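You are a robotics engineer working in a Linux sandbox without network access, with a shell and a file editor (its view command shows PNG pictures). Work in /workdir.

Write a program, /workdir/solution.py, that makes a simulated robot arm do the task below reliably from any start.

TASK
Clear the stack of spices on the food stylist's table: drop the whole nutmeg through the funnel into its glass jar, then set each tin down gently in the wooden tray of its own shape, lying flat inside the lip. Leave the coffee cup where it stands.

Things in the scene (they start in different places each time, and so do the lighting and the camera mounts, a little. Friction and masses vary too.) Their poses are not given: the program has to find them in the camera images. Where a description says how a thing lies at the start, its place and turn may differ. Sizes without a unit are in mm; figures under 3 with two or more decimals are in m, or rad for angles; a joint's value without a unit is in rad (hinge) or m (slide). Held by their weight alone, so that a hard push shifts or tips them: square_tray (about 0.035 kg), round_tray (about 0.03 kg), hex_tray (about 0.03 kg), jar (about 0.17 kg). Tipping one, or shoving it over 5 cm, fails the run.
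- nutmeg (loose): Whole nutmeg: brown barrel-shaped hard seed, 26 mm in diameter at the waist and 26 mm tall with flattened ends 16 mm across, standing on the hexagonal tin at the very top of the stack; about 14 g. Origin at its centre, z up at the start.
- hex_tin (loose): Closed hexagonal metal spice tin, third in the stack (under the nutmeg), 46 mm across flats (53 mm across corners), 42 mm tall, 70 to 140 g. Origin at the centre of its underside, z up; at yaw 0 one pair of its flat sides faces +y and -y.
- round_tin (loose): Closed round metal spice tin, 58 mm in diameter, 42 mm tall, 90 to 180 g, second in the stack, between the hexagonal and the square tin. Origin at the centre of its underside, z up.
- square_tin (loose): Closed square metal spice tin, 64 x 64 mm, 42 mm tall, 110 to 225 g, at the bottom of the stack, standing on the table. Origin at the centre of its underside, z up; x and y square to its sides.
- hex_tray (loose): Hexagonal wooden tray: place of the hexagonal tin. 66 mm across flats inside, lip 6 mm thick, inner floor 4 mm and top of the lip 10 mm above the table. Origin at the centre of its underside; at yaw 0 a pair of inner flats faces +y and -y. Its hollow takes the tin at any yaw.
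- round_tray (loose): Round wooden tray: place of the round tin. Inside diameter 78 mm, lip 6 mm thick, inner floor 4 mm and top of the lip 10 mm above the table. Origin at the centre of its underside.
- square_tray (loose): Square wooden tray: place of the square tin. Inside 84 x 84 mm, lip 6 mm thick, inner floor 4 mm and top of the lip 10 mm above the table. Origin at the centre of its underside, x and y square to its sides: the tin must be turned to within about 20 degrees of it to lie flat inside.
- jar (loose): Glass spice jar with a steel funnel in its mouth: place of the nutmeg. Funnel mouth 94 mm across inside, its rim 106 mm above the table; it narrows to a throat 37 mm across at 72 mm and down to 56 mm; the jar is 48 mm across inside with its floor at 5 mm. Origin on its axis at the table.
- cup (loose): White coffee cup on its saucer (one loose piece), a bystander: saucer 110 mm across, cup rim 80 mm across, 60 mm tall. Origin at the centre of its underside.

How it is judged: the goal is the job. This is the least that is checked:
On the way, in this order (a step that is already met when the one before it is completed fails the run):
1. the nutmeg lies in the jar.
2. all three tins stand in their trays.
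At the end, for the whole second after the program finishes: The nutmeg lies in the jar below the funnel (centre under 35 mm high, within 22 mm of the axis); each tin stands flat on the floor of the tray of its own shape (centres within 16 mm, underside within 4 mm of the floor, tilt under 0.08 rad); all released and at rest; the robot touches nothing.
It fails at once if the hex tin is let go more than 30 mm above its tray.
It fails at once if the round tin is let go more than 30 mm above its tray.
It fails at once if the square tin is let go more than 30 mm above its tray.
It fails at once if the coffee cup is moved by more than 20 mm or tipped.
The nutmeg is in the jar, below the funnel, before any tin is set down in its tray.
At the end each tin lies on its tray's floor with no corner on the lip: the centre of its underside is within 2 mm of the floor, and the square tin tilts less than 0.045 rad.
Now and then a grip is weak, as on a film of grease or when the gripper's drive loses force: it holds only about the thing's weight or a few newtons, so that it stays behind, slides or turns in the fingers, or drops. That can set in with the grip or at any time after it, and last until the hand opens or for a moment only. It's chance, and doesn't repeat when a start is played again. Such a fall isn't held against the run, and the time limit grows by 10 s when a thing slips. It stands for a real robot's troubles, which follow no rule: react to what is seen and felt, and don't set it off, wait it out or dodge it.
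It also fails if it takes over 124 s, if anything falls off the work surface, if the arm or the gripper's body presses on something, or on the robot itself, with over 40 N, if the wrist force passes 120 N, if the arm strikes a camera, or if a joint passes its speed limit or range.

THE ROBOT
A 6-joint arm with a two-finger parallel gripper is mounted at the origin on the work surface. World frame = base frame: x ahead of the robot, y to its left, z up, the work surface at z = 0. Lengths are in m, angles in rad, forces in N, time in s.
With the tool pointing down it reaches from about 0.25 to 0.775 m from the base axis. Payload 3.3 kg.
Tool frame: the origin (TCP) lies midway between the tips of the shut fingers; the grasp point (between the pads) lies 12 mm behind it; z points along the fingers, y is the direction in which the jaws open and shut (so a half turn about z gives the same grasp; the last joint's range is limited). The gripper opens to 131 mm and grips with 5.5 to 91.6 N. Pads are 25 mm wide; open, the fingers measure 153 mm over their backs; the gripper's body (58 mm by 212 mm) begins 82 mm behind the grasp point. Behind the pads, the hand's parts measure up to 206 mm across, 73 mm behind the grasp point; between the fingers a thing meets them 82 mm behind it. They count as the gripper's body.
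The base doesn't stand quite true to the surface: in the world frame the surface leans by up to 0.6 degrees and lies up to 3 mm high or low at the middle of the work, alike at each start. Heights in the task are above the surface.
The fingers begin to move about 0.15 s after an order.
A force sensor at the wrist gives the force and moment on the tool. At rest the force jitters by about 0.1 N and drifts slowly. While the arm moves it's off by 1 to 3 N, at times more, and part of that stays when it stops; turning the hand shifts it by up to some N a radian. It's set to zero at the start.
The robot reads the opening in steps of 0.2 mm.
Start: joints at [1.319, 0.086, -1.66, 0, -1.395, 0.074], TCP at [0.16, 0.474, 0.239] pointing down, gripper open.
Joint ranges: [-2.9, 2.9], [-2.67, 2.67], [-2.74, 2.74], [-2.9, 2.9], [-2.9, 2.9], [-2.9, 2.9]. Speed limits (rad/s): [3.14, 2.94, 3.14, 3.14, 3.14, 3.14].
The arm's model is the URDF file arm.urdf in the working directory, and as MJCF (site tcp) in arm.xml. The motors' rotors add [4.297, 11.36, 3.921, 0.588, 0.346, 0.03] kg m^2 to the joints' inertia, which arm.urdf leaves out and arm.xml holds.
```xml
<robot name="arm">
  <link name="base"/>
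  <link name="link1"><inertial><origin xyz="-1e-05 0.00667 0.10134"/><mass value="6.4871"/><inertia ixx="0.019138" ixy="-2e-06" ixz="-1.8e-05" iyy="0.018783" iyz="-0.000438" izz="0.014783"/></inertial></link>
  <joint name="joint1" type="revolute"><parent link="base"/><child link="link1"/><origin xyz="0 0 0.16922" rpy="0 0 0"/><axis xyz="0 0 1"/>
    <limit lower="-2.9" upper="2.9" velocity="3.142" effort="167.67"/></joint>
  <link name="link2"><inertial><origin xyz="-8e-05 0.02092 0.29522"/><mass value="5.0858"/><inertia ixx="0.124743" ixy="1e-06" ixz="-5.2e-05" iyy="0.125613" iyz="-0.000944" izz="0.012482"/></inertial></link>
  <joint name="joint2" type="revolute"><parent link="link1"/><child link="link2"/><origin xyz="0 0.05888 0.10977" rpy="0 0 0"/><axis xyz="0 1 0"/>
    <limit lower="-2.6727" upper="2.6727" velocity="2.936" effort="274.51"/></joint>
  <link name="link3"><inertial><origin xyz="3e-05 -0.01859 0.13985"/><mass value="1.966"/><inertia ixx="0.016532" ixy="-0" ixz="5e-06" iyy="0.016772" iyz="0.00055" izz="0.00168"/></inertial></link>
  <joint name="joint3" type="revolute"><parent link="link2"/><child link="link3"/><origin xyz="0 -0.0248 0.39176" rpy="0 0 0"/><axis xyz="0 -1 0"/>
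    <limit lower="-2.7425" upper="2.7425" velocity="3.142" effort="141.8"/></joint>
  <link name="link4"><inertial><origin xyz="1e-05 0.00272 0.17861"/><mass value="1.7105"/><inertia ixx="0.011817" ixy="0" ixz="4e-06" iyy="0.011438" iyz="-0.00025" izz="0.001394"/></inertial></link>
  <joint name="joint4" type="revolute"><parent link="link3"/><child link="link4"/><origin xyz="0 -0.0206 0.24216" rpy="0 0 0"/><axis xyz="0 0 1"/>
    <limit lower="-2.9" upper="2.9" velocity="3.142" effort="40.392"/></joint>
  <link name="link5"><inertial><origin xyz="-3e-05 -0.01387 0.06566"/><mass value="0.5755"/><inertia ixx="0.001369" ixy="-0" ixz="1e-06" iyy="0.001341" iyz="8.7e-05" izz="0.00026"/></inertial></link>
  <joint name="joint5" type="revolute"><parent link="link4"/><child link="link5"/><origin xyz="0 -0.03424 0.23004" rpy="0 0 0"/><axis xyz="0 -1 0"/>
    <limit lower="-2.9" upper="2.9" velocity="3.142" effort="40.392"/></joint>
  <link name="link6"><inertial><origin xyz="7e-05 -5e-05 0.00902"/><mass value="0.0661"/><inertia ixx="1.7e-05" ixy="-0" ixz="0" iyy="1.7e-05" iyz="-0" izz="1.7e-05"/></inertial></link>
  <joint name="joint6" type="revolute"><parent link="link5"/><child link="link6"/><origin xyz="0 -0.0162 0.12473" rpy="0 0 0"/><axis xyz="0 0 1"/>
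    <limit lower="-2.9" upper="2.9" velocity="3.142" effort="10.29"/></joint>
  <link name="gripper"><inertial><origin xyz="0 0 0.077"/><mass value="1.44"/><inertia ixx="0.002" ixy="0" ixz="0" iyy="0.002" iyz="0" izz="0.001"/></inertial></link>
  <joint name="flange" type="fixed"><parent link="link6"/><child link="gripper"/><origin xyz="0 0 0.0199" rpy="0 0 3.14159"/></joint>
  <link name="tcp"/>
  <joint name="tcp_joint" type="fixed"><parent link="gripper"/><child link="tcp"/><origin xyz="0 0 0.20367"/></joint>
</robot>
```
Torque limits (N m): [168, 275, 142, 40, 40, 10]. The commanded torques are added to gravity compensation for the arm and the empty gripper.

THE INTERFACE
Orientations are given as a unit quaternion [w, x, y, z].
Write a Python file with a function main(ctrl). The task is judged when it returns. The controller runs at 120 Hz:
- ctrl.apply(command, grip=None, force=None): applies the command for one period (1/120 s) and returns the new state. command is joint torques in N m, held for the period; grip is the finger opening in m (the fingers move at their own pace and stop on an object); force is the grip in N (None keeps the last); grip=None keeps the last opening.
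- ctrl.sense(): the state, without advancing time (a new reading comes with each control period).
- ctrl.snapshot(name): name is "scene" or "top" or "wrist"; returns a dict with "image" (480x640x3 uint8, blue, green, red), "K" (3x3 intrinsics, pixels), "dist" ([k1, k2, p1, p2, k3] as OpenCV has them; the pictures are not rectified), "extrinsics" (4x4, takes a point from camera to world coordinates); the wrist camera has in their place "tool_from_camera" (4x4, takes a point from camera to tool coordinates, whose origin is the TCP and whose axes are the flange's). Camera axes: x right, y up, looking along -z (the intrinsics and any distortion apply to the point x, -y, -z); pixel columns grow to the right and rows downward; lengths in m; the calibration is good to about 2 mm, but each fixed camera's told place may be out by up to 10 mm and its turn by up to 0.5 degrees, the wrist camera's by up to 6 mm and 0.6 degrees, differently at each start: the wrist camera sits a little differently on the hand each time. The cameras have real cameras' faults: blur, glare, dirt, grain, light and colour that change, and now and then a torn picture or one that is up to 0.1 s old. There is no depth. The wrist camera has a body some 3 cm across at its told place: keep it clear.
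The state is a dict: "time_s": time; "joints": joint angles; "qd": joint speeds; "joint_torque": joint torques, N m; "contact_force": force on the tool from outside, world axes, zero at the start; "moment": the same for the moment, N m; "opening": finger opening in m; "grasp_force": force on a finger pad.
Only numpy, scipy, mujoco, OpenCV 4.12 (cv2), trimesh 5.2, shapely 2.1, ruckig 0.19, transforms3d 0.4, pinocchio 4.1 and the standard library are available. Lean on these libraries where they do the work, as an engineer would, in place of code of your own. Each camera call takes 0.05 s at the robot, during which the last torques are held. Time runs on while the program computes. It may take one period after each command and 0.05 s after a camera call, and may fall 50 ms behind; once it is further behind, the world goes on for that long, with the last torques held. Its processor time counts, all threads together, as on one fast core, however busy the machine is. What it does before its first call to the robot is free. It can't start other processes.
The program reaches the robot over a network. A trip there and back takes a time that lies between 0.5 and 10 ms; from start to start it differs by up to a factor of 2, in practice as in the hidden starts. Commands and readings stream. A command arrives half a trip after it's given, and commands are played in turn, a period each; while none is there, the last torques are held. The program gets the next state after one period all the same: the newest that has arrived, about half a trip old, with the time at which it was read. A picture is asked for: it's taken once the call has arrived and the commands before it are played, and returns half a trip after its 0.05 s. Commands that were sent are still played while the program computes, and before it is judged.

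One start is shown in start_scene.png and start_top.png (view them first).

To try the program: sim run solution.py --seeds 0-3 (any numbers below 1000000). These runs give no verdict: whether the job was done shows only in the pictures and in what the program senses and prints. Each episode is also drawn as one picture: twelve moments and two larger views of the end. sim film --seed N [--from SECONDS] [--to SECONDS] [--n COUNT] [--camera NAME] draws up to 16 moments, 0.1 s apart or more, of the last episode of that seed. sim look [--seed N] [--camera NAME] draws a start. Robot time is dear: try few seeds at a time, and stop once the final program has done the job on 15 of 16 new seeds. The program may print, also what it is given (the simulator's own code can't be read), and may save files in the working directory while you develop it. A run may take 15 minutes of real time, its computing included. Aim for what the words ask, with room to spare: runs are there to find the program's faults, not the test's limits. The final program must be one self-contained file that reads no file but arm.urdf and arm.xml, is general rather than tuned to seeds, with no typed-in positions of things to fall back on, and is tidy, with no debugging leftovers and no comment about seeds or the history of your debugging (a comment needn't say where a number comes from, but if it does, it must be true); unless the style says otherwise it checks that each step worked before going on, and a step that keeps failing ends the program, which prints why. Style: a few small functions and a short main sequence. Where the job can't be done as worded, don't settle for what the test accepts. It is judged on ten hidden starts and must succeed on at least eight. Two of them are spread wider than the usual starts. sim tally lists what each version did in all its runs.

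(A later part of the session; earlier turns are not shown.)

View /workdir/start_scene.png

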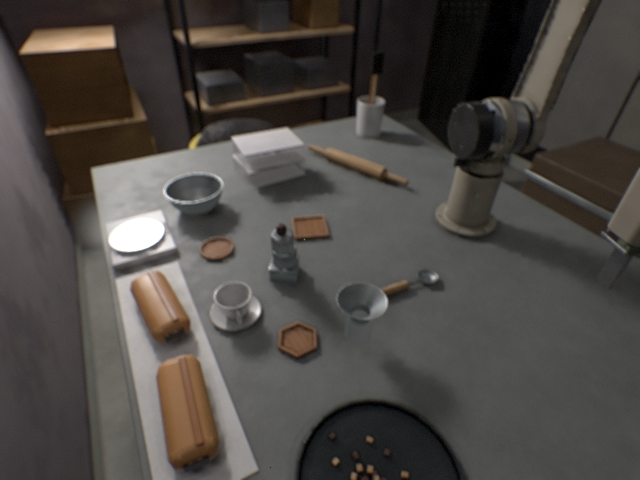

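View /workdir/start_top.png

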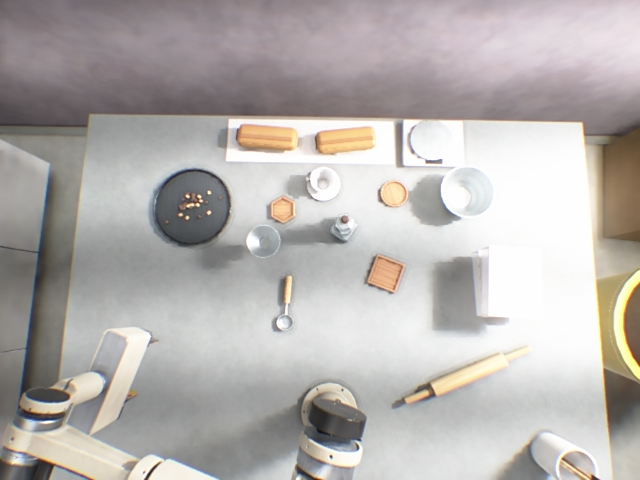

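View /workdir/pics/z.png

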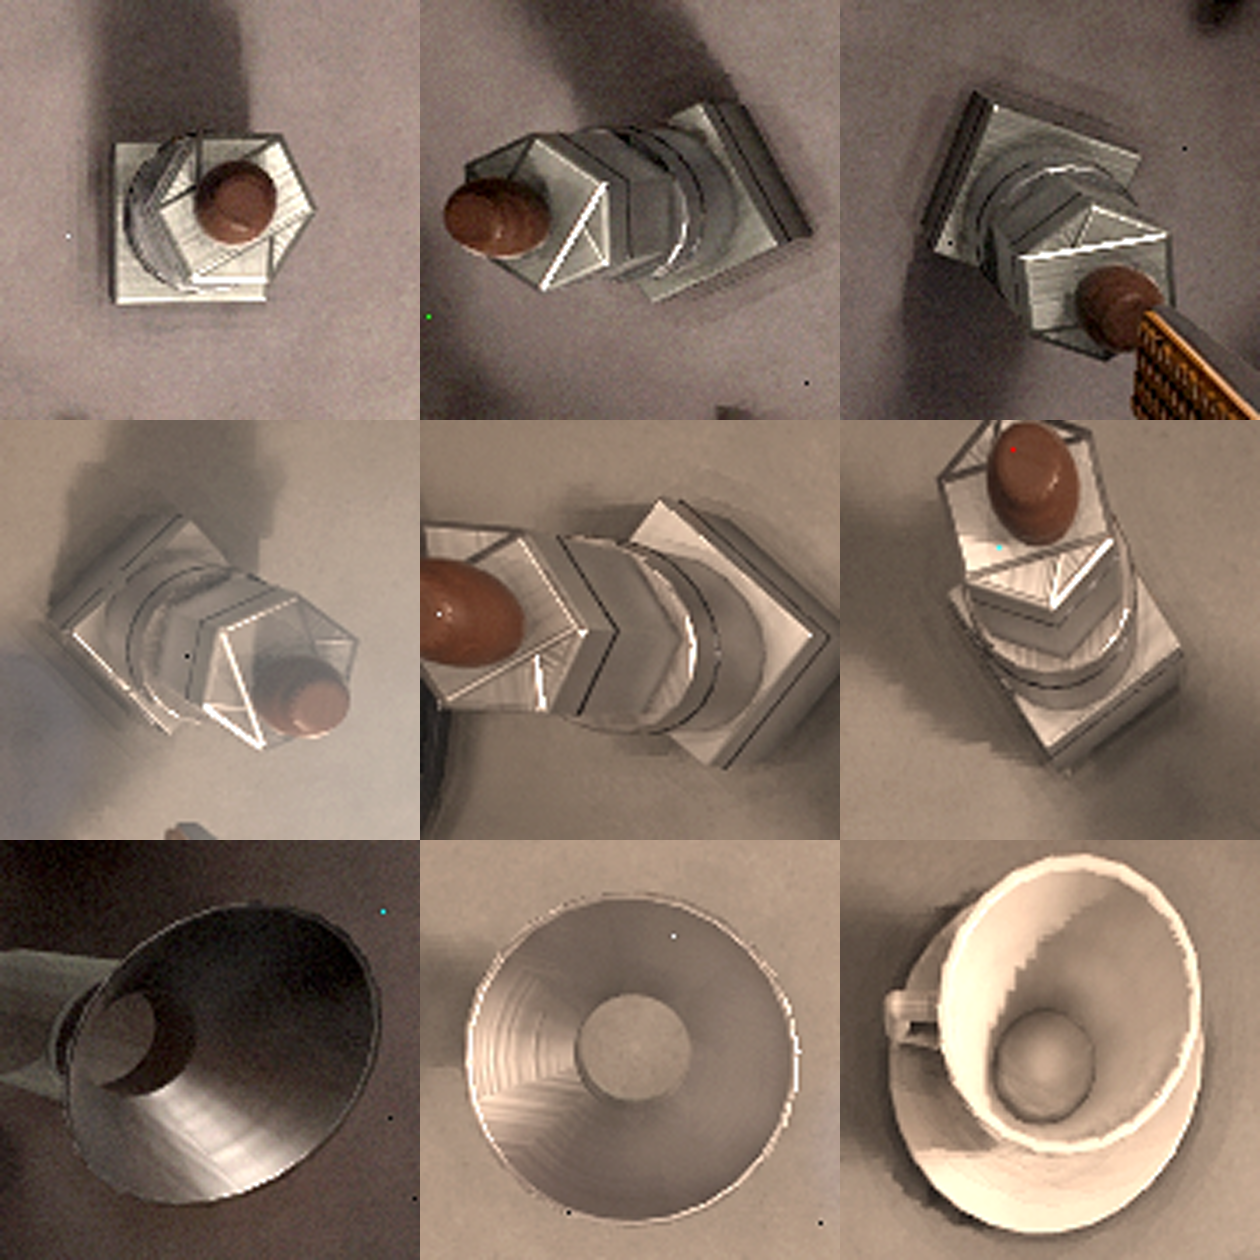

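```bash
cd /workdir; cat > dev/vis0.py <<'E'
import pickle,cv2,numpy as np,sys
def ortho(v,z,x0=0.15,x1=0.9,y0=-0.75,y1=0.6,r=0.002):
    T=v['extrinsics'] if 'extrinsics' in v else v['tool']@v['tool_from_camera']
    X,Y=np.meshgrid(np.arange(x1,x0,-r),np.arange(y1,y0,-r),indexing='ij')
    P=(np.stack([X,Y,X*0+z],-1)-T[:3,3])@T[:3,:3]*[1,-1,-1]
    uv=cv2.projectPoints(P.reshape(-1,3),np.zeros(3),np.zeros(3),v['K'],v['dist'])[0].reshape(*X.shape,2).astype('f4')
    return cv2.remap(v['image'],uv,None,cv2.INTER_LINEAR)
V,L=pickle.load(open('data/s1_358300.pkl','rb'))
out=[]
for z in (0.0,0.06,0.08,0.10,0.12,0.14):
    a=[ortho(V[i],z).mean(2) for i in (0,1,11)]
    out.append(np.stack([np.clip(k/np.median(k[k>0])*100,0,255) for k in a],-1).astype('u1'))
cv2.imwrite('pics/z.png',np.vstack([np.hstack(out[i:i+2]) for i in (0,2,4)]))
E
python3 dev/vis0.py
```

View /workdir/pics/z.png

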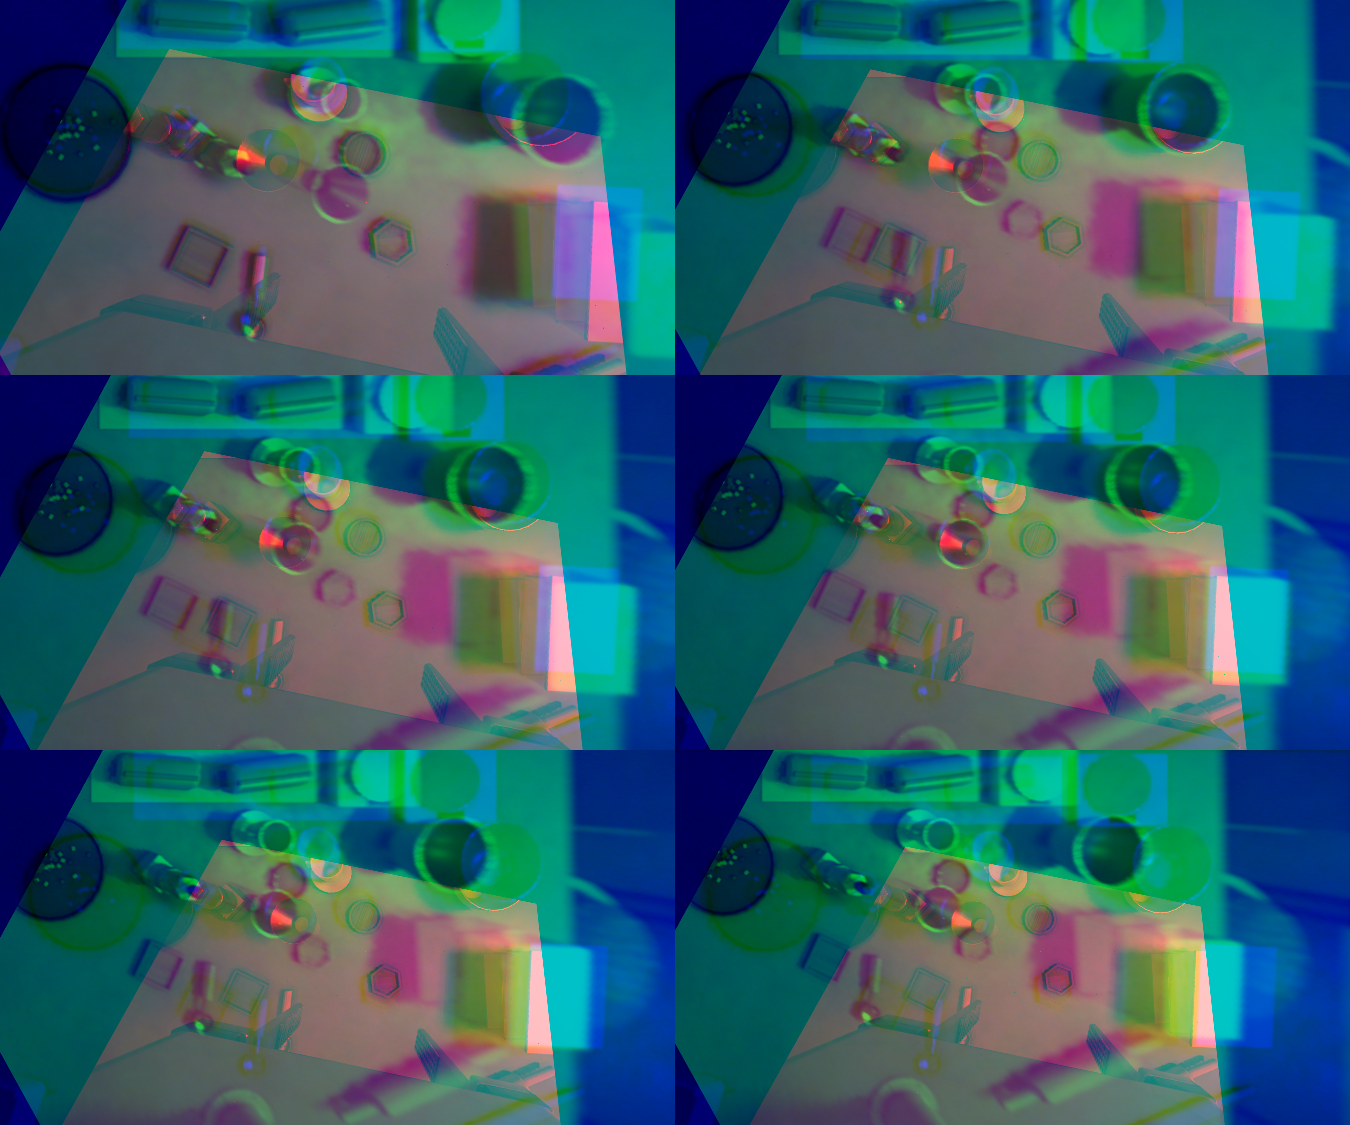

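```bash
cd /workdir; cat > solution.py <<'E'
"""Clear the spice stack: the nutmeg through the funnel, then each tin into its tray.

Things are found by projecting pictures onto a level plane at the height of a known
outline and matching that outline against the edges there. The trays double as
landmarks for calibrating the cameras and the table's plane.

A tool pose is [x, y, z, yaw, pitch], pitch 0 pointing down. Units: m, rad, N, s.
"""
from dataclasses import dataclass, replace

import cv2
import mujoco
import numpy as np
from scipy.interpolate import CubicSpline
from scipy.ndimage import gaussian_filter1d
from scipy.optimize import least_squares
from scipy.spatial.transform import Rotation

DT = 1 / 120
OPEN = 0.131                 # widest finger opening
TRAVEL_HEIGHT = 0.19         # of the empty fingers; clears the whole stack
CARRY_MARGIN = 0.035         # under a carried thing, which may slide down in the fingers
TRAY_FLOOR = 0.004
CLUTTER_HEIGHT = 0.08        # assumed for anything that is not part of the task
REACH = (0.25, 0.775)
WORK_AREA = ((0.52, 0.0), (0.34, 0.56))   # centre and half size of the searched area
MAP_STEP = 0.004
ATTEMPTS = 4
SURVEY_POSES = [(0.47, 0.24, 0.26, 1.5, 0.25), (0.42, 0.10, 0.28, 0.0, -0.2),
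                (0.52, -0.10, 0.25, 0.0, 0.1), (0.47, -0.24, 0.26, -1.5, 0.25)]


@dataclass(frozen=True)
class Shape:
    sides: int               # 0 for a circle
    radii: tuple             # of the outlines (to the flats), outermost first
    level: float             # height of the outlines above the underside
    height: float
    brown: bool = False
    min_score: float = 0.25


SHAPES = {
    "nutmeg": Shape(0, (0.013,), 0.014, 0.026, True, 0.45),
    "hex_tin": Shape(6, (0.023,), 0.042, 0.042),
    "round_tin": Shape(0, (0.029,), 0.042, 0.042),
    "square_tin": Shape(4, (0.032,), 0.042, 0.042),
    "hex_tray": Shape(6, (0.039, 0.033), 0.010, 0.010, True),
    "round_tray": Shape(0, (0.045, 0.039), 0.010, 0.010, True),
    "square_tray": Shape(4, (0.048, 0.042), 0.010, 0.010, True),
    "jar": Shape(0, (0.0475,), 0.106, 0.106, min_score=0.15),
    "cup": Shape(0, (0.039,), 0.060, 0.060, min_score=0.15),
}
TRAYS = ("hex_tray", "round_tray", "square_tray")
PLACE_OF = {"nutmeg": "jar", "hex_tin": "hex_tray", "round_tin": "round_tray",
            "square_tin": "square_tray"}
STACK_BASE = {"nutmeg": 0.126, "hex_tin": 0.084, "round_tin": 0.042, "square_tin": 0.0}


@dataclass
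class Thing:
    xy: np.ndarray
    yaw: float               # direction that one of its flats faces
    base: float              # height of its underside above the table
    score: float


@dataclass
class View:
    camera: str
    layers: np.ndarray       # per pixel: log brightness, brownness, usable or not
    K: np.ndarray
    mount: np.ndarray        # world from the frame the camera is fixed to
    told: np.ndarray         # that frame from the camera, as told


class StepFailed(Exception):
    pass


def unit(angle):
    return np.array([np.cos(angle), np.sin(angle)])


def wrap(angle, period=2 * np.pi):
    return (angle + period / 2) % period - period / 2


# ---------------------------------------------------------------- motion

class Arm:
    """Computed-torque tracking of tool poses."""
    BANDWIDTH = np.array([22, 22, 22, 28, 28, 45.0])
    FRICTION = np.array([5.0, 7.0, 4.0, 1.0, 1.4, 0.3])

    def __init__(self, ctrl):
        self.model = mujoco.MjModel.from_xml_path("arm.xml")
        self.model.opt.gravity[:] = 0
        self.data = mujoco.MjData(self.model)
        self.ctrl, self.state = ctrl, ctrl.sense()
        self.grip, self.grip_force = OPEN, 30.0
        tool = self.tool()
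        self.pose = np.r_[tool[:3, 3], np.arctan2(tool[1, 0], tool[0, 0]), 0]
        self.q = self.solve(self.pose, self.state["joints"])
        self.qd, self.integral = np.zeros(6), np.zeros(6)

    def tool(self, q=None):
        self.data.qpos[:] = self.state["joints"] if q is None else q
        mujoco.mj_kinematics(self.model, self.data)
        frame = np.eye(4)
        frame[:3, :3] = self.data.site_xmat[0].reshape(3, 3)
        frame[:3, 3] = self.data.site_xpos[0]
        return frame

    def solve(self, pose, q):
        """Inverse kinematics from the nearby joint angles q."""
        turn = Rotation.from_euler("ZYX", [pose[3], pose[4], np.pi]).as_matrix()
        jac = np.zeros((6, 6))
        for _ in range(2):
            tool = self.tool(q)
            mujoco.mj_comPos(self.model, self.data)
            mujoco.mj_jacSite(self.model, self.data, jac[:3], jac[3:], 0)
            error = np.r_[pose[:3] - tool[:3, 3], cv2.Rodrigues(turn @ tool[:3, :3].T)[0].ravel()]
            q = q + np.linalg.solve(jac.T @ jac + 1e-5 * np.eye(6), jac.T @ error)
        return q

    def step(self, pose):
        q = self.solve(pose, self.q)
        qd = (q - self.q) / DT
        error = self.q - DT * self.qd - self.state["joints"]   # readings lag by about a period
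        w = self.BANDWIDTH
        self.integral += 0.2 * w ** 3 * error * DT
        self.data.qpos[:], self.data.qvel[:] = self.state["joints"], qd
        self.data.qacc[:] = (np.clip((qd - self.qd) / DT, -15, 15) + w ** 2 * error
                             + 1.6 * w * (self.qd - self.state["qd"]) + self.integral)
        mujoco.mj_inverse(self.model, self.data)
        torque = self.data.qfrc_inverse + self.FRICTION * np.tanh(qd / 0.02)
        self.pose, self.q, self.qd = np.array(pose), q, qd
        self.state = self.ctrl.apply(torque, grip=self.grip, force=self.grip_force)

    def hold(self, seconds):
        for _ in range(round(seconds / DT)):
            self.step(self.pose)

    def follow(self, poses, speed, check=None):
        """Run smoothly through poses; brake and raise on a bump or when check() objects."""
        poses = np.array(poses, float)
        legs = np.diff(poses, axis=0)
        spans = np.linalg.norm(legs[:, :3], axis=1) + 1e-6
        path = CubicSpline(np.r_[0, np.cumsum(spans)] / spans.sum(), poses)
        seconds = max(0.3, 1.9 * spans.sum() / speed, 1.9 * np.sqrt(spans.sum()),
                      1.1 * np.abs(legs[:, 3:]).sum(axis=0).max())
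        u = np.linspace(0, 1, round(seconds / DT) + 1)[1:]
        free = self.state["contact_force"]
        for pose in path(u ** 3 * (10 - 15 * u + 6 * u ** 2)):
            stride = pose - self.pose
            self.step(pose)
            bumped = np.linalg.norm(self.state["contact_force"] - free) > 18
            trouble = "bumped into something" if bumped else check and check()
            if trouble:
                for share in np.linspace(1, 0, 4 if bumped else 24):
                    self.step(self.pose + share * stride)
                raise StepFailed(trouble)

    def move(self, pose, speed=0.55, check=None):
        self.follow([self.pose, pose], speed, check)

    def move_z(self, z, speed=0.4, check=None):
        self.move(np.r_[self.pose[:2], z, self.pose[3:]], speed, check)

    def touch_down(self, lowest, check):
        """Sink slowly until something bears the load, or to the height lowest."""
        self.hold(0.1)
        free, pressed = self.state["contact_force"][2], 0
        while self.pose[2] > lowest and pressed < 10 and not check():
            pressed = pressed + 1 if self.state["contact_force"][2] - free > 4 else 0
            self.step(self.pose - [0, 0, 0 if pressed else 0.025 * DT, 0, 0])

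    def set_fingers(self, opening):
        """Order an opening and wait until the fingers have stopped."""
        self.grip, before = opening, np.inf
        self.hold(0.25)
        for _ in range(25):
            if abs(self.state["opening"] - before) < 0.0003:
                break
            before = self.state["opening"]
            self.hold(0.1)


# ---------------------------------------------------------------- vision

def hand_mask(size, K, tool_from_camera, opening):
    """1 where the wrist camera sees past the hand."""
    mask = np.ones(size, np.float32)
    inner, outer = opening / 2 - 0.004, opening / 2 + 0.018
    for xs, ys, zs in [((-0.036, 0.036), (-0.2, 0.2), (-0.11, -0.085)),
                       ((-0.018, 0.018), (inner, outer), (-0.09, 0.003)),
                       ((-0.018, 0.018), (-outer, -inner), (-0.09, 0.003))]:
        corners = np.array([(x, y, z) for x in xs for y in ys for z in zs])
        seen = (corners - tool_from_camera[:3, 3]) @ tool_from_camera[:3, :3] * [1, -1, -1] @ K.T
        cv2.fillConvexPoly(mask, cv2.convexHull((seen[:, :2] / seen[:, 2:]).astype(np.int32)), 0)
    return mask


def take_view(arm, camera):
    """The median of three pictures, taken at rest so that a stale or torn one does no harm."""
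    arm.hold(0.2)
    shots = []
    for _ in range(3):
        shots.append(arm.ctrl.snapshot(camera))
        arm.state = arm.ctrl.sense()
        arm.hold(2 * DT)
    return make_view(camera, shots, arm.tool(), arm.state["opening"])


def make_view(camera, shots, tool, opening):
    a, b, c = (shot["image"] for shot in shots)
    image = np.maximum(np.minimum(a, b), np.minimum(np.maximum(a, b), c)).astype(np.float32)
    K, wrist = shots[0]["K"], camera == "wrist"
    told = shots[0]["tool_from_camera" if wrist else "extrinsics"]
    usable = hand_mask(a.shape[:2], K, told, opening) if wrist else np.ones(a.shape[:2], np.float32)
    image = np.log(image + 0.15 * np.median(image[:320:4, ::4]) + 1)
    redness = cv2.GaussianBlur(image[..., 2] - image[..., 0], (0, 0), 0.8)
    brown = np.clip((redness - np.median(redness[120:320:4, 160:480:4]) - 0.08) / 0.22, 0, 1)
    layers = cv2.undistort(np.dstack([image[..., 1], brown, usable]), K, shots[0]["dist"])
    return View(camera, layers, K, tool if wrist else np.eye(4), told)


def grid(centre, half, step):
    """World x (along columns) and y (along rows) of a map's cells."""
    counts = np.round(np.broadcast_to(half, 2) / step).astype(int)
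    return np.meshgrid(*(c + step * np.arange(-n, n + 1) for c, n in zip(centre, counts)))


def template(shape, yaw, step):
    """What shape should look like in a feature map (see Cell.features)."""
    x, y = grid((0, 0), shape.radii[0] * (1.42 if shape.sides else 1) + 0.008, step)
    angle = normal = np.arctan2(y, x)
    if shape.sides:
        normal = angle - wrap(angle - yaw, 2 * np.pi / shape.sides)
    radius = np.hypot(x, y) * np.cos(angle - normal)
    edge = sum(np.exp(-0.5 * ((radius - r) / (0.8 * step)) ** 2) for r in shape.radii)
    edge /= edge.sum()
    out = radius - shape.radii[0]
    inside, around = (out < -0.001) & (out > -0.009), (out > 0.002) & (out < 0.008)
    colour = 0.5 * shape.brown * (inside / inside.sum() - around / around.sum())
    return np.dstack([edge * np.cos(2 * normal), edge * np.sin(2 * normal), colour]).astype(np.float32)


class Cell:
    """What is known about the work cell: calibration, things and clutter."""

    def __init__(self):
        self.correction = {"wrist": np.zeros(6), "top": np.zeros(6)}   # shift, rotation vector
        self.plane = np.zeros(3)                                        # height, slopes in x and y
        self.things, self.clutter = {}, None

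    def z(self, xy, height):
        """World z of a point at height above the table."""
        return height + self.plane[0] + self.plane[1:] @ np.subtract(xy, WORK_AREA[0])

    def homography(self, view, height):
        """Takes world (x, y, 1) at height above the table to pixels."""
        fix = np.eye(4)
        fix[:3, 3] = self.correction[view.camera][:3]
        fix[:3, :3] = cv2.Rodrigues(self.correction[view.camera][3:])[0]
        lift = np.array([[1, 0, 0], [0, 1, 0], [*self.plane[1:], self.z((0, 0), height)], [0, 0, 1]])
        return view.K @ np.diag([1, -1, -1]) @ np.linalg.inv(view.mount @ view.told @ fix)[:3] @ lift

    def features(self, views, height, centre, half, step):
        """Map of edge direction (doubled angle) and brownness, averaged over the views."""
        x, y = grid(centre, half, step)
        cells = np.array([[step, 0, x[0, 0]], [0, step, y[0, 0]], [0, 0, 1]])
        total, count = 0, 0
        for view in views:
            flat = cv2.warpPerspective(view.layers, self.homography(view, height) @ cells,
                                       x.shape[::-1], flags=cv2.INTER_LINEAR | cv2.WARP_INVERSE_MAP)
            light, brown, usable = cv2.split(flat)
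            usable = cv2.erode((usable > 0.99).astype(np.float32), np.ones((5, 5)))
            gx, gy = (cv2.Sobel(light, -1, *d, scale=1 / 8) for d in ((1, 0), (0, 1)))
            size = cv2.magnitude(gx, gy) + 1e-6
            weight = usable / (size * (size + 0.02))
            total += np.dstack([weight * (gx * gx - gy * gy), weight * 2 * gx * gy, usable * brown])
            count += usable
        return total / np.maximum(count, (len(views) + 1) / 2)[..., None]

    def match(self, name, views, base, centre, half, step, yaws, avoid=()):
        """Best fit of a thing's outline within half of centre, away from the points to avoid."""
        shape = SHAPES[name]
        x, y = grid(centre, half, step)
        kernels = [template(shape, yaw, step) for yaw in (yaws if shape.sides else [0])]
        border = len(kernels[0]) // 2
        field = self.features(views, base + shape.level, centre,
                              (np.array(x.shape[::-1]) // 2 + border) * step, step)
        scores = np.array([cv2.matchTemplate(field, k, cv2.TM_CCORR) for k in kernels])
        for point in avoid:
            scores[:, np.hypot(x - point[0], y - point[1]) < 0.05] = 0
        turn, row, column = np.unravel_index(scores.argmax(), scores.shape)
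        best = scores[turn, row, column]
        near = np.hypot(x - x[row, column], y - y[row, column]) < 2.1 * step
        weight = np.maximum(scores[turn][near] - 0.8 * best, 0) + 1e-9
        xy = np.array([x[near] @ weight, y[near] @ weight]) / weight.sum()
        return Thing(xy, yaws[turn], base, float(best))

    def find(self, name, views, centre, half, bases=(0.0,), avoid=()):
        """A coarse search at each possible base height, then a fine one; None if not seen."""
        yaws = np.arange(0, 2 * np.pi / max(SHAPES[name].sides, 1), np.pi / 24)
        rough = max((self.match(name, views, base, centre, half, 0.002, yaws, avoid) for base in bases),
                    key=lambda thing: thing.score)
        fine = self.match(name, views, rough.base, rough.xy, 0.006, 0.001,
                          rough.yaw + np.linspace(-0.12, 0.12, 13))
        return fine if fine.score > SHAPES[name].min_score else None

    def calibrate(self, views, names):
        """Adjust the cameras and the table's plane until all views agree on the named things."""
        sightings = []
        for view in views:
            for index, name in enumerate(names):
                known = self.things[name]
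                seen = self.find(name, [view], known.xy, 0.036 if name in TRAYS else 0.008, [known.base])
                if seen and seen.score > 0.7 * known.score:
                    height = known.base + SHAPES[name].level
                    sightings.append((view, index, height, self.homography(view, height) @ [*seen.xy, 1]))
        spread = np.r_[[0.003] * 3, [0.005] * 3, [0.006] * 3, [0.005] * 3, 0.002, 0.006, 0.006]

        def misfit(values):
            wrist, top, self.plane = np.split(values[:15] * spread, [6, 12])
            self.correction = {"wrist": wrist, "top": top}
            errors = [values[:15]]
            for view, index, height, pixel in sightings:
                point = np.linalg.solve(self.homography(view, height), pixel)
                errors.append(point[:2] / point[2] * 1000 - values[15:].reshape(-1, 2)[index])
                errors[-1] /= 0.5 if view.camera == "wrist" else 1.0
            return np.concatenate(errors)

        start = np.r_[np.zeros(15), np.ravel([self.things[name].xy * 1000 for name in names])]
        values = least_squares(misfit, start, loss="soft_l1", f_scale=2.0, max_nfev=25).x
        errors = np.abs(misfit(values)[15:])
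        if len(sightings) < 2 * len(names) + 1 or np.median(errors) > 3:
            raise StepFailed("the cameras do not agree on where things are")
        for name, xy in zip(names, values[15:].reshape(-1, 2) / 1000):
            self.things[name].xy = xy

    def map_clutter(self, top_view):
        """Sharp edges in the top view that belong to no known thing count as clutter."""
        field = self.features([top_view], CLUTTER_HEIGHT / 2, *WORK_AREA, MAP_STEP)
        self.clutter = np.hypot(field[..., 0], field[..., 1]) > 0.7
        x, y = grid(*WORK_AREA, MAP_STEP)
        for thing in self.things.values():
            self.clutter &= np.hypot(x - thing.xy[0], y - thing.xy[1]) > 0.075

    def heights(self, without):
        """Cell coordinates and heights of all that stands on the table, but for one thing."""
        x, y = grid(*WORK_AREA, MAP_STEP)
        height = self.clutter * CLUTTER_HEIGHT
        for name, thing in self.things.items():
            if name != without:
                shape = SHAPES[name]
                radius = 0.055 if name == "cup" else shape.radii[0] / np.cos(np.pi / (shape.sides or np.inf))
                inside = np.hypot(x - thing.xy[0], y - thing.xy[1]) < radius
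                height = np.maximum(height, inside * (thing.base + shape.height))
        return x, y, height


# ---------------------------------------------------------------- planning

def choose_yaw(cell, name, spot, sides, current):
    """Tool yaw, jaws square to the spot's flats, that keeps the hand clearest of other things."""
    x, y, height = cell.heights(without=name)
    dx, dy, height = x[height > 0] - spot.xy[0], y[height > 0] - spot.xy[1], height[height > 0]
    tip = spot.base + 0.005

    def cost(yaw):
        across = np.abs(dx * np.cos(yaw) + dy * np.sin(yaw))
        along = np.abs(dy * np.cos(yaw) - dx * np.sin(yaw))
        body = np.hypot(np.maximum(across - 0.029, 0), np.maximum(along - 0.106, 0))
        fingers = np.hypot(np.maximum(across - 0.013, 0), np.maximum(along - SHAPES[name].radii[0] - 0.023, 0))
        risk = np.maximum(np.maximum(height - tip - 0.06, 0) * np.maximum(1 - body / 0.03, 0),
                          np.maximum(height - tip, 0) * np.maximum(1 - fingers / 0.01, 0))
        return risk.max() + 0.002 * abs(yaw - current)

    bearing = np.arctan2(spot.xy[1], spot.xy[0])
    turns = wrap(spot.yaw + np.pi / 2 + np.linspace(0, 2 * np.pi, sides or 24, endpoint=False) - bearing)
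    return min(bearing + turns[np.abs(turns) < 1.9], key=cost)


def plan_carry(cell, name, start, goal):
    """A low path that bows around other things where it can: points, and heights of the load."""
    x, y, height = cell.heights(without=name)
    span = 2 * round((1.42 * SHAPES[name].radii[0] + 0.016) / MAP_STEP) + 1
    height = cv2.dilate(height, cv2.getStructuringElement(cv2.MORPH_ELLIPSE, (span, span)))
    u = np.linspace(0, 1, 60)[:, None]
    sideways = unit(np.arctan2(*(goal - start)[::-1]) + np.pi / 2)
    options = []
    for bow in np.linspace(-0.16, 0.16, 17):
        points = start + u * (goal - start) + 4 * u * (1 - u) * bow * sideways
        columns, rows = np.round((points - [x[0, 0], y[0, 0]]) / MAP_STEP).astype(int).T
        below = height[rows.clip(0, len(x) - 1), columns.clip(0, len(x[0]) - 1)]
        run = np.r_[0, np.cumsum(np.linalg.norm(np.diff(points, axis=0), axis=1))]
        radius = np.linalg.norm(points, axis=1)
        stray = max(REACH[0] + 0.05 - radius.min(), radius.max() - REACH[1] + 0.04, 0)
        options.append((run[-1] * (1 + 40 * below.mean()) + 100 * stray, points, below, run))
    _, points, below, run = min(options, key=lambda option: option[0])
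    ramped = np.max(below - 0.7 * np.abs(run[:, None] - run), axis=1).clip(0.01)
    return points, gaussian_filter1d(ramped, min(0.015 * len(u) / (run[-1] + 1e-6), 30), mode="nearest") + CARRY_MARGIN


# ---------------------------------------------------------------- steps

def rise(arm):
    if arm.pose[2] < TRAVEL_HEIGHT - 0.001:
        arm.move_z(TRAVEL_HEIGHT)


def travel(arm, pose):
    """Move the empty hand to pose on an arc about the base, above everything."""
    rise(arm)
    polar = [[np.hypot(*p[:2]), np.arctan2(p[1], p[0]), *p[2:]] for p in (arm.pose, pose)]
    arm.follow([[*radius * unit(bearing), *rest] for radius, bearing, *rest in np.linspace(*polar, 8)], 0.6)


def look_at(arm, xy, turn=0.0):
    """A wrist view from straight above xy."""
    bearing = np.arctan2(xy[1], xy[0])
    yaw = bearing + np.clip(arm.pose[3] + turn - bearing, -1.4, 1.4)
    spot = xy - 0.08 * unit(yaw)
    spot *= np.clip(np.linalg.norm(spot), REACH[0] + 0.02, REACH[1] - 0.03) / np.linalg.norm(spot)
    rise(arm)
    arm.grip = OPEN
    travel(arm, [*spot, TRAVEL_HEIGHT, yaw, 0])
    return take_view(arm, "wrist")


def sweep(arm):
    """Wrist views of the whole work area, starting at the nearer end."""
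    views = []
    for pose in SURVEY_POSES[::1 if arm.pose[1] > 0 else -1]:
        travel(arm, pose)
        views.append(take_view(arm, "wrist"))
    return views


def require(thing, name):
    if thing is None:
        raise StepFailed(f"cannot find the {name}")
    return thing


def survey(arm, cell, top_view):
    views = [top_view] + sweep(arm)
    understand(cell, views)


def understand(cell, views):
    """Calibrate, and find every thing of the task."""
    things = cell.things = {}
    for name in TRAYS[::-1]:
        taken = [thing.xy for thing in things.values()]
        things[name] = require(cell.find(name, views[:1], *WORK_AREA, avoid=taken), name)
    cell.calibrate(views, TRAYS)
    for name in TRAYS:
        things[name] = require(cell.find(name, views, things[name].xy, 0.008), name)
    for name in ("nutmeg", "jar", "cup"):
        taken = [thing.xy for thing in things.values()]
        things[name] = require(cell.find(name, views, *WORK_AREA, [STACK_BASE.get(name, 0.0)], taken), name)
    for name in ("hex_tin", "round_tin", "square_tin"):
        things[name] = replace(things["nutmeg"], base=STACK_BASE[name])
    cell.map_clutter(views[0])


def locate(arm, cell, name):
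    """Look closely where the thing is thought to be; failing that, search the table."""
    bases = [base for base in STACK_BASE.values() if base <= STACK_BASE[name]]
    guess = cell.things[name]
    thing = cell.find(name, [look_at(arm, guess.xy)], guess.xy, 0.03, [guess.base])
    if thing is None:
        rough = require(cell.find(name, sweep(arm), *WORK_AREA, bases), name)
        thing = require(cell.find(name, [look_at(arm, rough.xy)], rough.xy, 0.012, [rough.base]), name)
    cell.things[name] = thing
    return thing


def tip_height(name):
    """How far above a thing's underside the fingertips grip it."""
    return 0.006 if name == "nutmeg" else 0.014


def drop_check(arm, name):
    return lambda: arm.state["opening"] < SHAPES[name].radii[0] and "it slipped from the fingers"


def pick(arm, cell, name):
    thing, width = locate(arm, cell, name), 2 * SHAPES[name].radii[0]
    if not REACH[0] < np.linalg.norm(thing.xy) < REACH[1]:
        raise StepFailed("it is out of reach")
    yaw = choose_yaw(cell, name, thing, SHAPES[name].sides, arm.pose[3])
    arm.grip = width + 0.024
    travel(arm, [*thing.xy, TRAVEL_HEIGHT, yaw, 0])
    arm.move_z(cell.z(thing.xy, thing.base + tip_height(name)), 0.25)
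    arm.set_fingers(0.0)
    if abs(arm.state["opening"] - width) > 0.009:
        raise StepFailed(f"the fingers shut to {arm.state['opening']:.3f}, not {width:.3f}")


def carry(arm, cell, name):
    place, check = cell.things[PLACE_OF[name]], drop_check(arm, name)
    points, heights = plan_carry(cell, name, arm.pose[:2], place.xy)
    z = [cell.z(xy, height + tip_height(name)) for xy, height in zip(points, heights)]
    start_yaw = arm.pose[3]
    above = replace(place, base=0.1 if name == "nutmeg" else TRAY_FLOOR)
    yaws = np.linspace(start_yaw, choose_yaw(cell, name, above, SHAPES[name].sides, start_yaw), len(z))
    arm.move_z(z[0], 0.2, check)
    arm.follow(np.c_[points, z, yaws, np.zeros(len(z))], 0.3, check)


def release(arm, cell, name):
    place, check = cell.things[PLACE_OF[name]], drop_check(arm, name)
    if name == "nutmeg":
        arm.move_z(cell.z(place.xy, SHAPES["jar"].height - 0.008), 0.2, check)
    else:
        floor = cell.z(place.xy, TRAY_FLOOR + tip_height(name))
        arm.move_z(floor + 0.028, 0.2, check)
        arm.touch_down(floor - 0.006, check)
    arm.set_fingers(2 * SHAPES[name].radii[0] + 0.016)
    cell.things[name] = replace(place, base=TRAY_FLOOR)


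def verify(arm, cell, name):
    place_name = PLACE_OF[name]
    view = look_at(arm, cell.things[place_name].xy)
    place = require(cell.find(place_name, [view], cell.things[place_name].xy, 0.03), place_name)
    cell.things[place_name] = place
    if name == "nutmeg":
        brown = cell.features([view], 0.018, place.xy, 0.018, 0.001)[..., 2]
        if brown.mean() < 0.1:
            raise StepFailed("it is not in the jar")
        return
    tin = require(cell.find(name, [view], place.xy, 0.03, [TRAY_FLOOR]), name)
    cell.things[name] = tin
    twist = abs(wrap(tin.yaw - place.yaw, 2 * np.pi / SHAPES[name].sides)) if SHAPES[name].sides else 0
    if np.linalg.norm(tin.xy - place.xy) + SHAPES[name].radii[0] * twist > 0.008:
        raise StepFailed("it is not clear of the tray's lip")


def transfer(arm, cell, name):
    try:
        pick(arm, cell, name)
        carry(arm, cell, name)
        release(arm, cell, name)
    except StepFailed:
        arm.set_fingers(arm.state["opening"] + 0.016)
        raise
    verify(arm, cell, name)


def attempt(title, step, *args):
    for _ in range(ATTEMPTS):
        try:
            step(*args)
            print(f"{title}: done")
            return
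        except StepFailed as reason:
            print(f"{title}: {reason}")
    raise StepFailed(f"{title} failed {ATTEMPTS} times")


def main(ctrl):
    arm, cell = Arm(ctrl), Cell()
    try:
        attempt("survey", survey, arm, cell, take_view(arm, "top"))
        for name in PLACE_OF:
            attempt(name, transfer, arm, cell, name)
    except StepFailed as reason:
        print(f"Giving up: {reason}")
    arm.hold(0.3)
E
cat > dev/off0.py <<'E'
import sys,pickle,time; sys.path.insert(0,'.')
import numpy as np, cv2, solution as S
np.set_printoptions(precision=4,suppress=True,linewidth=170)
f0=S.Cell.find
def find(self,name,views,*a,**k):
    r=f0(self,name,views,*a,**k); print('   ',name,len(views),r); return r
S.Cell.find=find
for f in ['343292','358300']:
    V,L=pickle.load(open(f'data/s1_{f}.pkl','rb'))
    vs=[S.make_view('top',[V[0],V[2],V[0]],None,0)]+[S.make_view('wrist',[V[i],V[i+1],V[i+1]],V[i]['tool'],0.131) for i in range(4,16,2)]
    c=S.Cell(); t=time.process_time(); S.understand(c,vs); print(time.process_time()-t,c.correction,c.plane)
    for n in ('hex_tin','round_tin','square_tin'): c.find(n,vs,c.things[n].xy,0.02,[c.things[n].base])
    x,y,h=c.heights(None)
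    F=c.features(vs,0.106,*S.WORK_AREA,0.002)
    cv2.imwrite(f'pics/h{f}.png',np.hstack([cv2.resize((h*1600).astype('u1'),F.shape[1::-1]),(np.hypot(F[...,0],F[...,1])*400).clip(0,255).astype('u1')]))
cv2.imwrite('pics/z.png',np.hstack([cv2.imread(f'pics/h{f}.png') for f in ['343292','358300']]))
cv2.imwrite('pics/z2.png',np.hstack([(vs[3].layers[...,1]*150+100*vs[3].layers[...,2]).astype('u1'),(np.exp(vs[3].layers[...,0])*(0.5+0.5*vs[3].layers[...,2])*2).clip(0,255).astype('u1')]))
E
python3 dev/off0.py
```

```text
    square_tray 1 Thing(xy=array([ 0.6266, -0.223 ]), yaw=np.float64(1.4798966328953218), base=0.0, score=0.8590007424354553)
    round_tray 1 Thing(xy=array([ 0.503 , -0.1432]), yaw=np.float64(-0.12), base=0.0, score=0.891991138458252)
    hex_tray 1 Thing(xy=array([0.6585, 0.2337]), yaw=np.float64(0.48359877559829884), base=0.0, score=0.7691018581390381)
    hex_tray 1 Thing(xy=array([0.6586, 0.2335]), yaw=np.float64(0.48359877559829884), base=0.0, score=0.7701350450515747)
    round_tray 1 Thing(xy=array([ 0.5028, -0.1436]), yaw=np.float64(-0.12), base=0.0, score=0.8878726363182068)
    square_tray 1 Thing(xy=array([ 0.6268, -0.2232]), yaw=np.float64(1.4798966328953218), base=0.0, score=0.8598762154579163)
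    hex_tray 1 Thing(xy=array([0.6623, 0.2165]), yaw=np.float64(0.48359877559829884), base=0.0, score=1.1312992572784424)
    round_tray 1 None
    square_tray 1 None
    hex_tray 1 Thing(xy=array([0.662 , 0.2248]), yaw=np.float64(0.48359877559829884), base=0.0, score=1.0086743831634521)
    round_tray 1 Thing(xy=array([ 0.5051, -0.1541]), yaw=np.float64(-0.12), base=0.0, score=1.1074718236923218)
    square_tray 1 Thing(xy=array([ 0.6319, -0.2321]), yaw=np.float64(1.4798966328953218), base=0.0, score=1.0948255062103271)
    hex_tray 1 Thing(xy=array([0.663 , 0.2262]), yaw=np.float64(0.48359877559829884), base=0.0, score=1.0377548933029175)
    round_tray 1 Thing(xy=array([ 0.5091, -0.1553]), yaw=np.float64(-0.12), base=0.0, score=0.8361924886703491)
    square_tray 1 Thing(xy=array([ 0.6328, -0.2332]), yaw=np.float64(1.4798966328953218), base=0.0, score=1.1560899019241333)
    hex_tray 1 Thing(xy=array([0.6643, 0.2283]), yaw=np.float64(0.48359877559829884), base=0.0, score=0.977250874042511)
    round_tray 1 Thing(xy=array([ 0.5054, -0.1564]), yaw=np.float64(-0.12), base=0.0, score=1.0976511240005493)
    square_tray 1 Thing(xy=array([ 0.6329, -0.2364]), yaw=np.float64(1.4798966328953218), base=0.0, score=1.1551754474639893)
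    hex_tray 1 None
    round_tray 1 Thing(xy=array([ 0.5131, -0.1584]), yaw=np.float64(-0.12), base=0.0, score=1.099435806274414)
    square_tray 1 Thing(xy=array([ 0.6408, -0.2389]), yaw=np.float64(1.4798966328953218), base=0.0, score=1.1111780405044556)
    hex_tray 1 None
    round_tray 1 Thing(xy=array([ 0.5149, -0.1653]), yaw=np.float64(-0.12), base=0.0, score=1.1160931587219238)
    square_tray 1 Thing(xy=array([ 0.6426, -0.2459]), yaw=np.float64(1.4798966328953218), base=0.0, score=1.0710444450378418)
    hex_tray 7 Thing(xy=array([0.6677, 0.2187]), yaw=np.float64(0.48359877559829884), base=0.0, score=1.0025155544281006)
    round_tray 7 Thing(xy=array([ 0.5083, -0.1624]), yaw=np.float64(-0.12), base=0.0, score=1.0384533405303955)
    square_tray 7 Thing(xy=array([ 0.6358, -0.2437]), yaw=np.float64(1.4798966328953218), base=0.0, score=0.9840868711471558)
    nutmeg 7 Thing(xy=array([0.5196, 0.0883]), yaw=np.float64(-0.12), base=0.126, score=0.8237287998199463)
    jar 7 Thing(xy=array([0.3916, 0.2142]), yaw=np.float64(-0.12), base=0.0, score=0.4057512581348419)
    cup 7 Thing(xy=array([ 0.7049, -0.0307]), yaw=np.float64(-0.12), base=0.0, score=0.5336512923240662)
3.3558687579999997 {'wrist': array([ 0.0026,  0.0019,  0.0007,  0.0039, -0.0059, -0.0079]), 'top': array([ 0.0071,  0.0027,  0.0113,  0.0036, -0.0071, -0.0021])} [-0.0011  0.0006  0.0067]
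    hex_tin 7 Thing(xy=array([0.5183, 0.0873]), yaw=np.float64(0.1708996938995747), base=0.084, score=0.4649355709552765)
    round_tin 7 Thing(xy=array([0.5188, 0.0933]), yaw=np.float64(-0.12), base=0.042, score=0.25366920232772827)
    square_tin 7 Thing(xy=array([0.5148, 0.0868]), yaw=np.float64(0.21089969389957472), base=0.0, score=0.3883306384086609)
    square_tray 1 Thing(xy=array([0.3947, 0.1986]), yaw=np.float64(1.1380972450961724), base=0.0, score=0.7606714367866516)
    round_tray 1 Thing(xy=array([ 0.6044, -0.1232]), yaw=np.float64(-0.12), base=0.0, score=0.9192159175872803)
    hex_tray 1 Thing(xy=array([ 0.4344, -0.1792]), yaw=np.float64(0.6544984694978735), base=0.0, score=0.7955577373504639)
    hex_tray 1 Thing(xy=array([ 0.4346, -0.1789]), yaw=np.float64(0.6544984694978735), base=0.0, score=0.790529727935791)
    round_tray 1 Thing(xy=array([ 0.6037, -0.1236]), yaw=np.float64(-0.12), base=0.0, score=0.9189411401748657)
    square_tray 1 Thing(xy=array([0.395 , 0.1989]), yaw=np.float64(1.1180972450961724), base=0.0, score=0.76289963722229)
    hex_tray 1 None
    round_tray 1 None
    square_tray 1 Thing(xy=array([0.3906, 0.1894]), yaw=np.float64(1.1180972450961724), base=0.0, score=1.1218762397766113)
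    hex_tray 1 Thing(xy=array([ 0.4164, -0.1907]), yaw=np.float64(0.6544984694978735), base=0.0, score=0.7978459596633911)
    round_tray 1 Thing(xy=array([ 0.5904, -0.1345]), yaw=np.float64(-0.12), base=0.0, score=0.9096715450286865)
    square_tray 1 Thing(xy=array([0.3848, 0.1917]), yaw=np.float64(1.1180972450961724), base=0.0, score=1.0846055746078491)
    hex_tray 1 None
    round_tray 1 Thing(xy=array([ 0.5903, -0.1319]), yaw=np.float64(-0.12), base=0.0, score=1.076250672340393)
    square_tray 1 None
    hex_tray 1 Thing(xy=array([ 0.4166, -0.1866]), yaw=np.float64(0.6544984694978735), base=0.0, score=1.0948584079742432)
    round_tray 1 Thing(xy=array([ 0.5904, -0.1311]), yaw=np.float64(-0.12), base=0.0, score=1.1047812700271606)
    square_tray 1 Thing(xy=array([0.3892, 0.1919]), yaw=np.float64(1.1271975511965977), base=0.0, score=0.6576848030090332)
    hex_tray 1 Thing(xy=array([ 0.4204, -0.1798]), yaw=np.float64(0.6544984694978735), base=0.0, score=1.141037106513977)
    round_tray 1 Thing(xy=array([ 0.5941, -0.1257]), yaw=np.float64(-0.12), base=0.0, score=0.907528281211853)
    square_tray 1 None
    hex_tray 1 Thing(xy=array([ 0.425, -0.181]), yaw=np.float64(0.6544984694978735), base=0.0, score=1.1365078687667847)
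    round_tray 1 Thing(xy=array([ 0.5982, -0.126 ]), yaw=np.float64(-0.12), base=0.0, score=1.0816919803619385)
    square_tray 1 Thing(xy=array([0.3926, 0.2009]), yaw=np.float64(1.1180972450961724), base=0.0, score=1.0490421056747437)
    hex_tray 7 Thing(xy=array([ 0.4227, -0.1853]), yaw=np.float64(0.6544984694978735), base=0.0, score=0.9719374179840088)
    round_tray 7 Thing(xy=array([ 0.5956, -0.1294]), yaw=np.float64(-0.12), base=0.0, score=1.024807095527649)
    square_tray 7 Thing(xy=array([0.3884, 0.1942]), yaw=np.float64(1.1380972450961724), base=0.0, score=0.9798762798309326)
    nutmeg 7 Thing(xy=array([0.6256, 0.2137]), yaw=np.float64(-0.12), base=0.126, score=0.6956867575645447)
    jar 7 Thing(xy=array([0.5666, 0.0206]), yaw=np.float64(-0.12), base=0.0, score=0.5994184017181396)
    cup 7 Thing(xy=array([ 0.7145, -0.0374]), yaw=np.float64(-0.12), base=0.0, score=0.466061532497406)
3.410035000999999 {'wrist': array([0.0013, 0.0045, 0.0007, 0.0003, 0.0065, 0.0078]), 'top': array([ 0.0021, -0.0035,  0.0027, -0.0034, -0.003 , -0.0069])} [-0.0001 -0.0043  0.0001]
    hex_tin 7 Thing(xy=array([0.6258, 0.2179]), yaw=np.float64(0.9762978572970229), base=0.084, score=0.4486008584499359)
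    round_tin 7 Thing(xy=array([0.625 , 0.2184]), yaw=np.float64(-0.12), base=0.042, score=0.25700223445892334)
    square_tin 7 Thing(xy=array([0.6262, 0.2181]), yaw=np.float64(0.8053981633974483), base=0.0, score=0.3267281949520111)
```

View /workdir/pics/z.png

View /workdir/pics/z2.png

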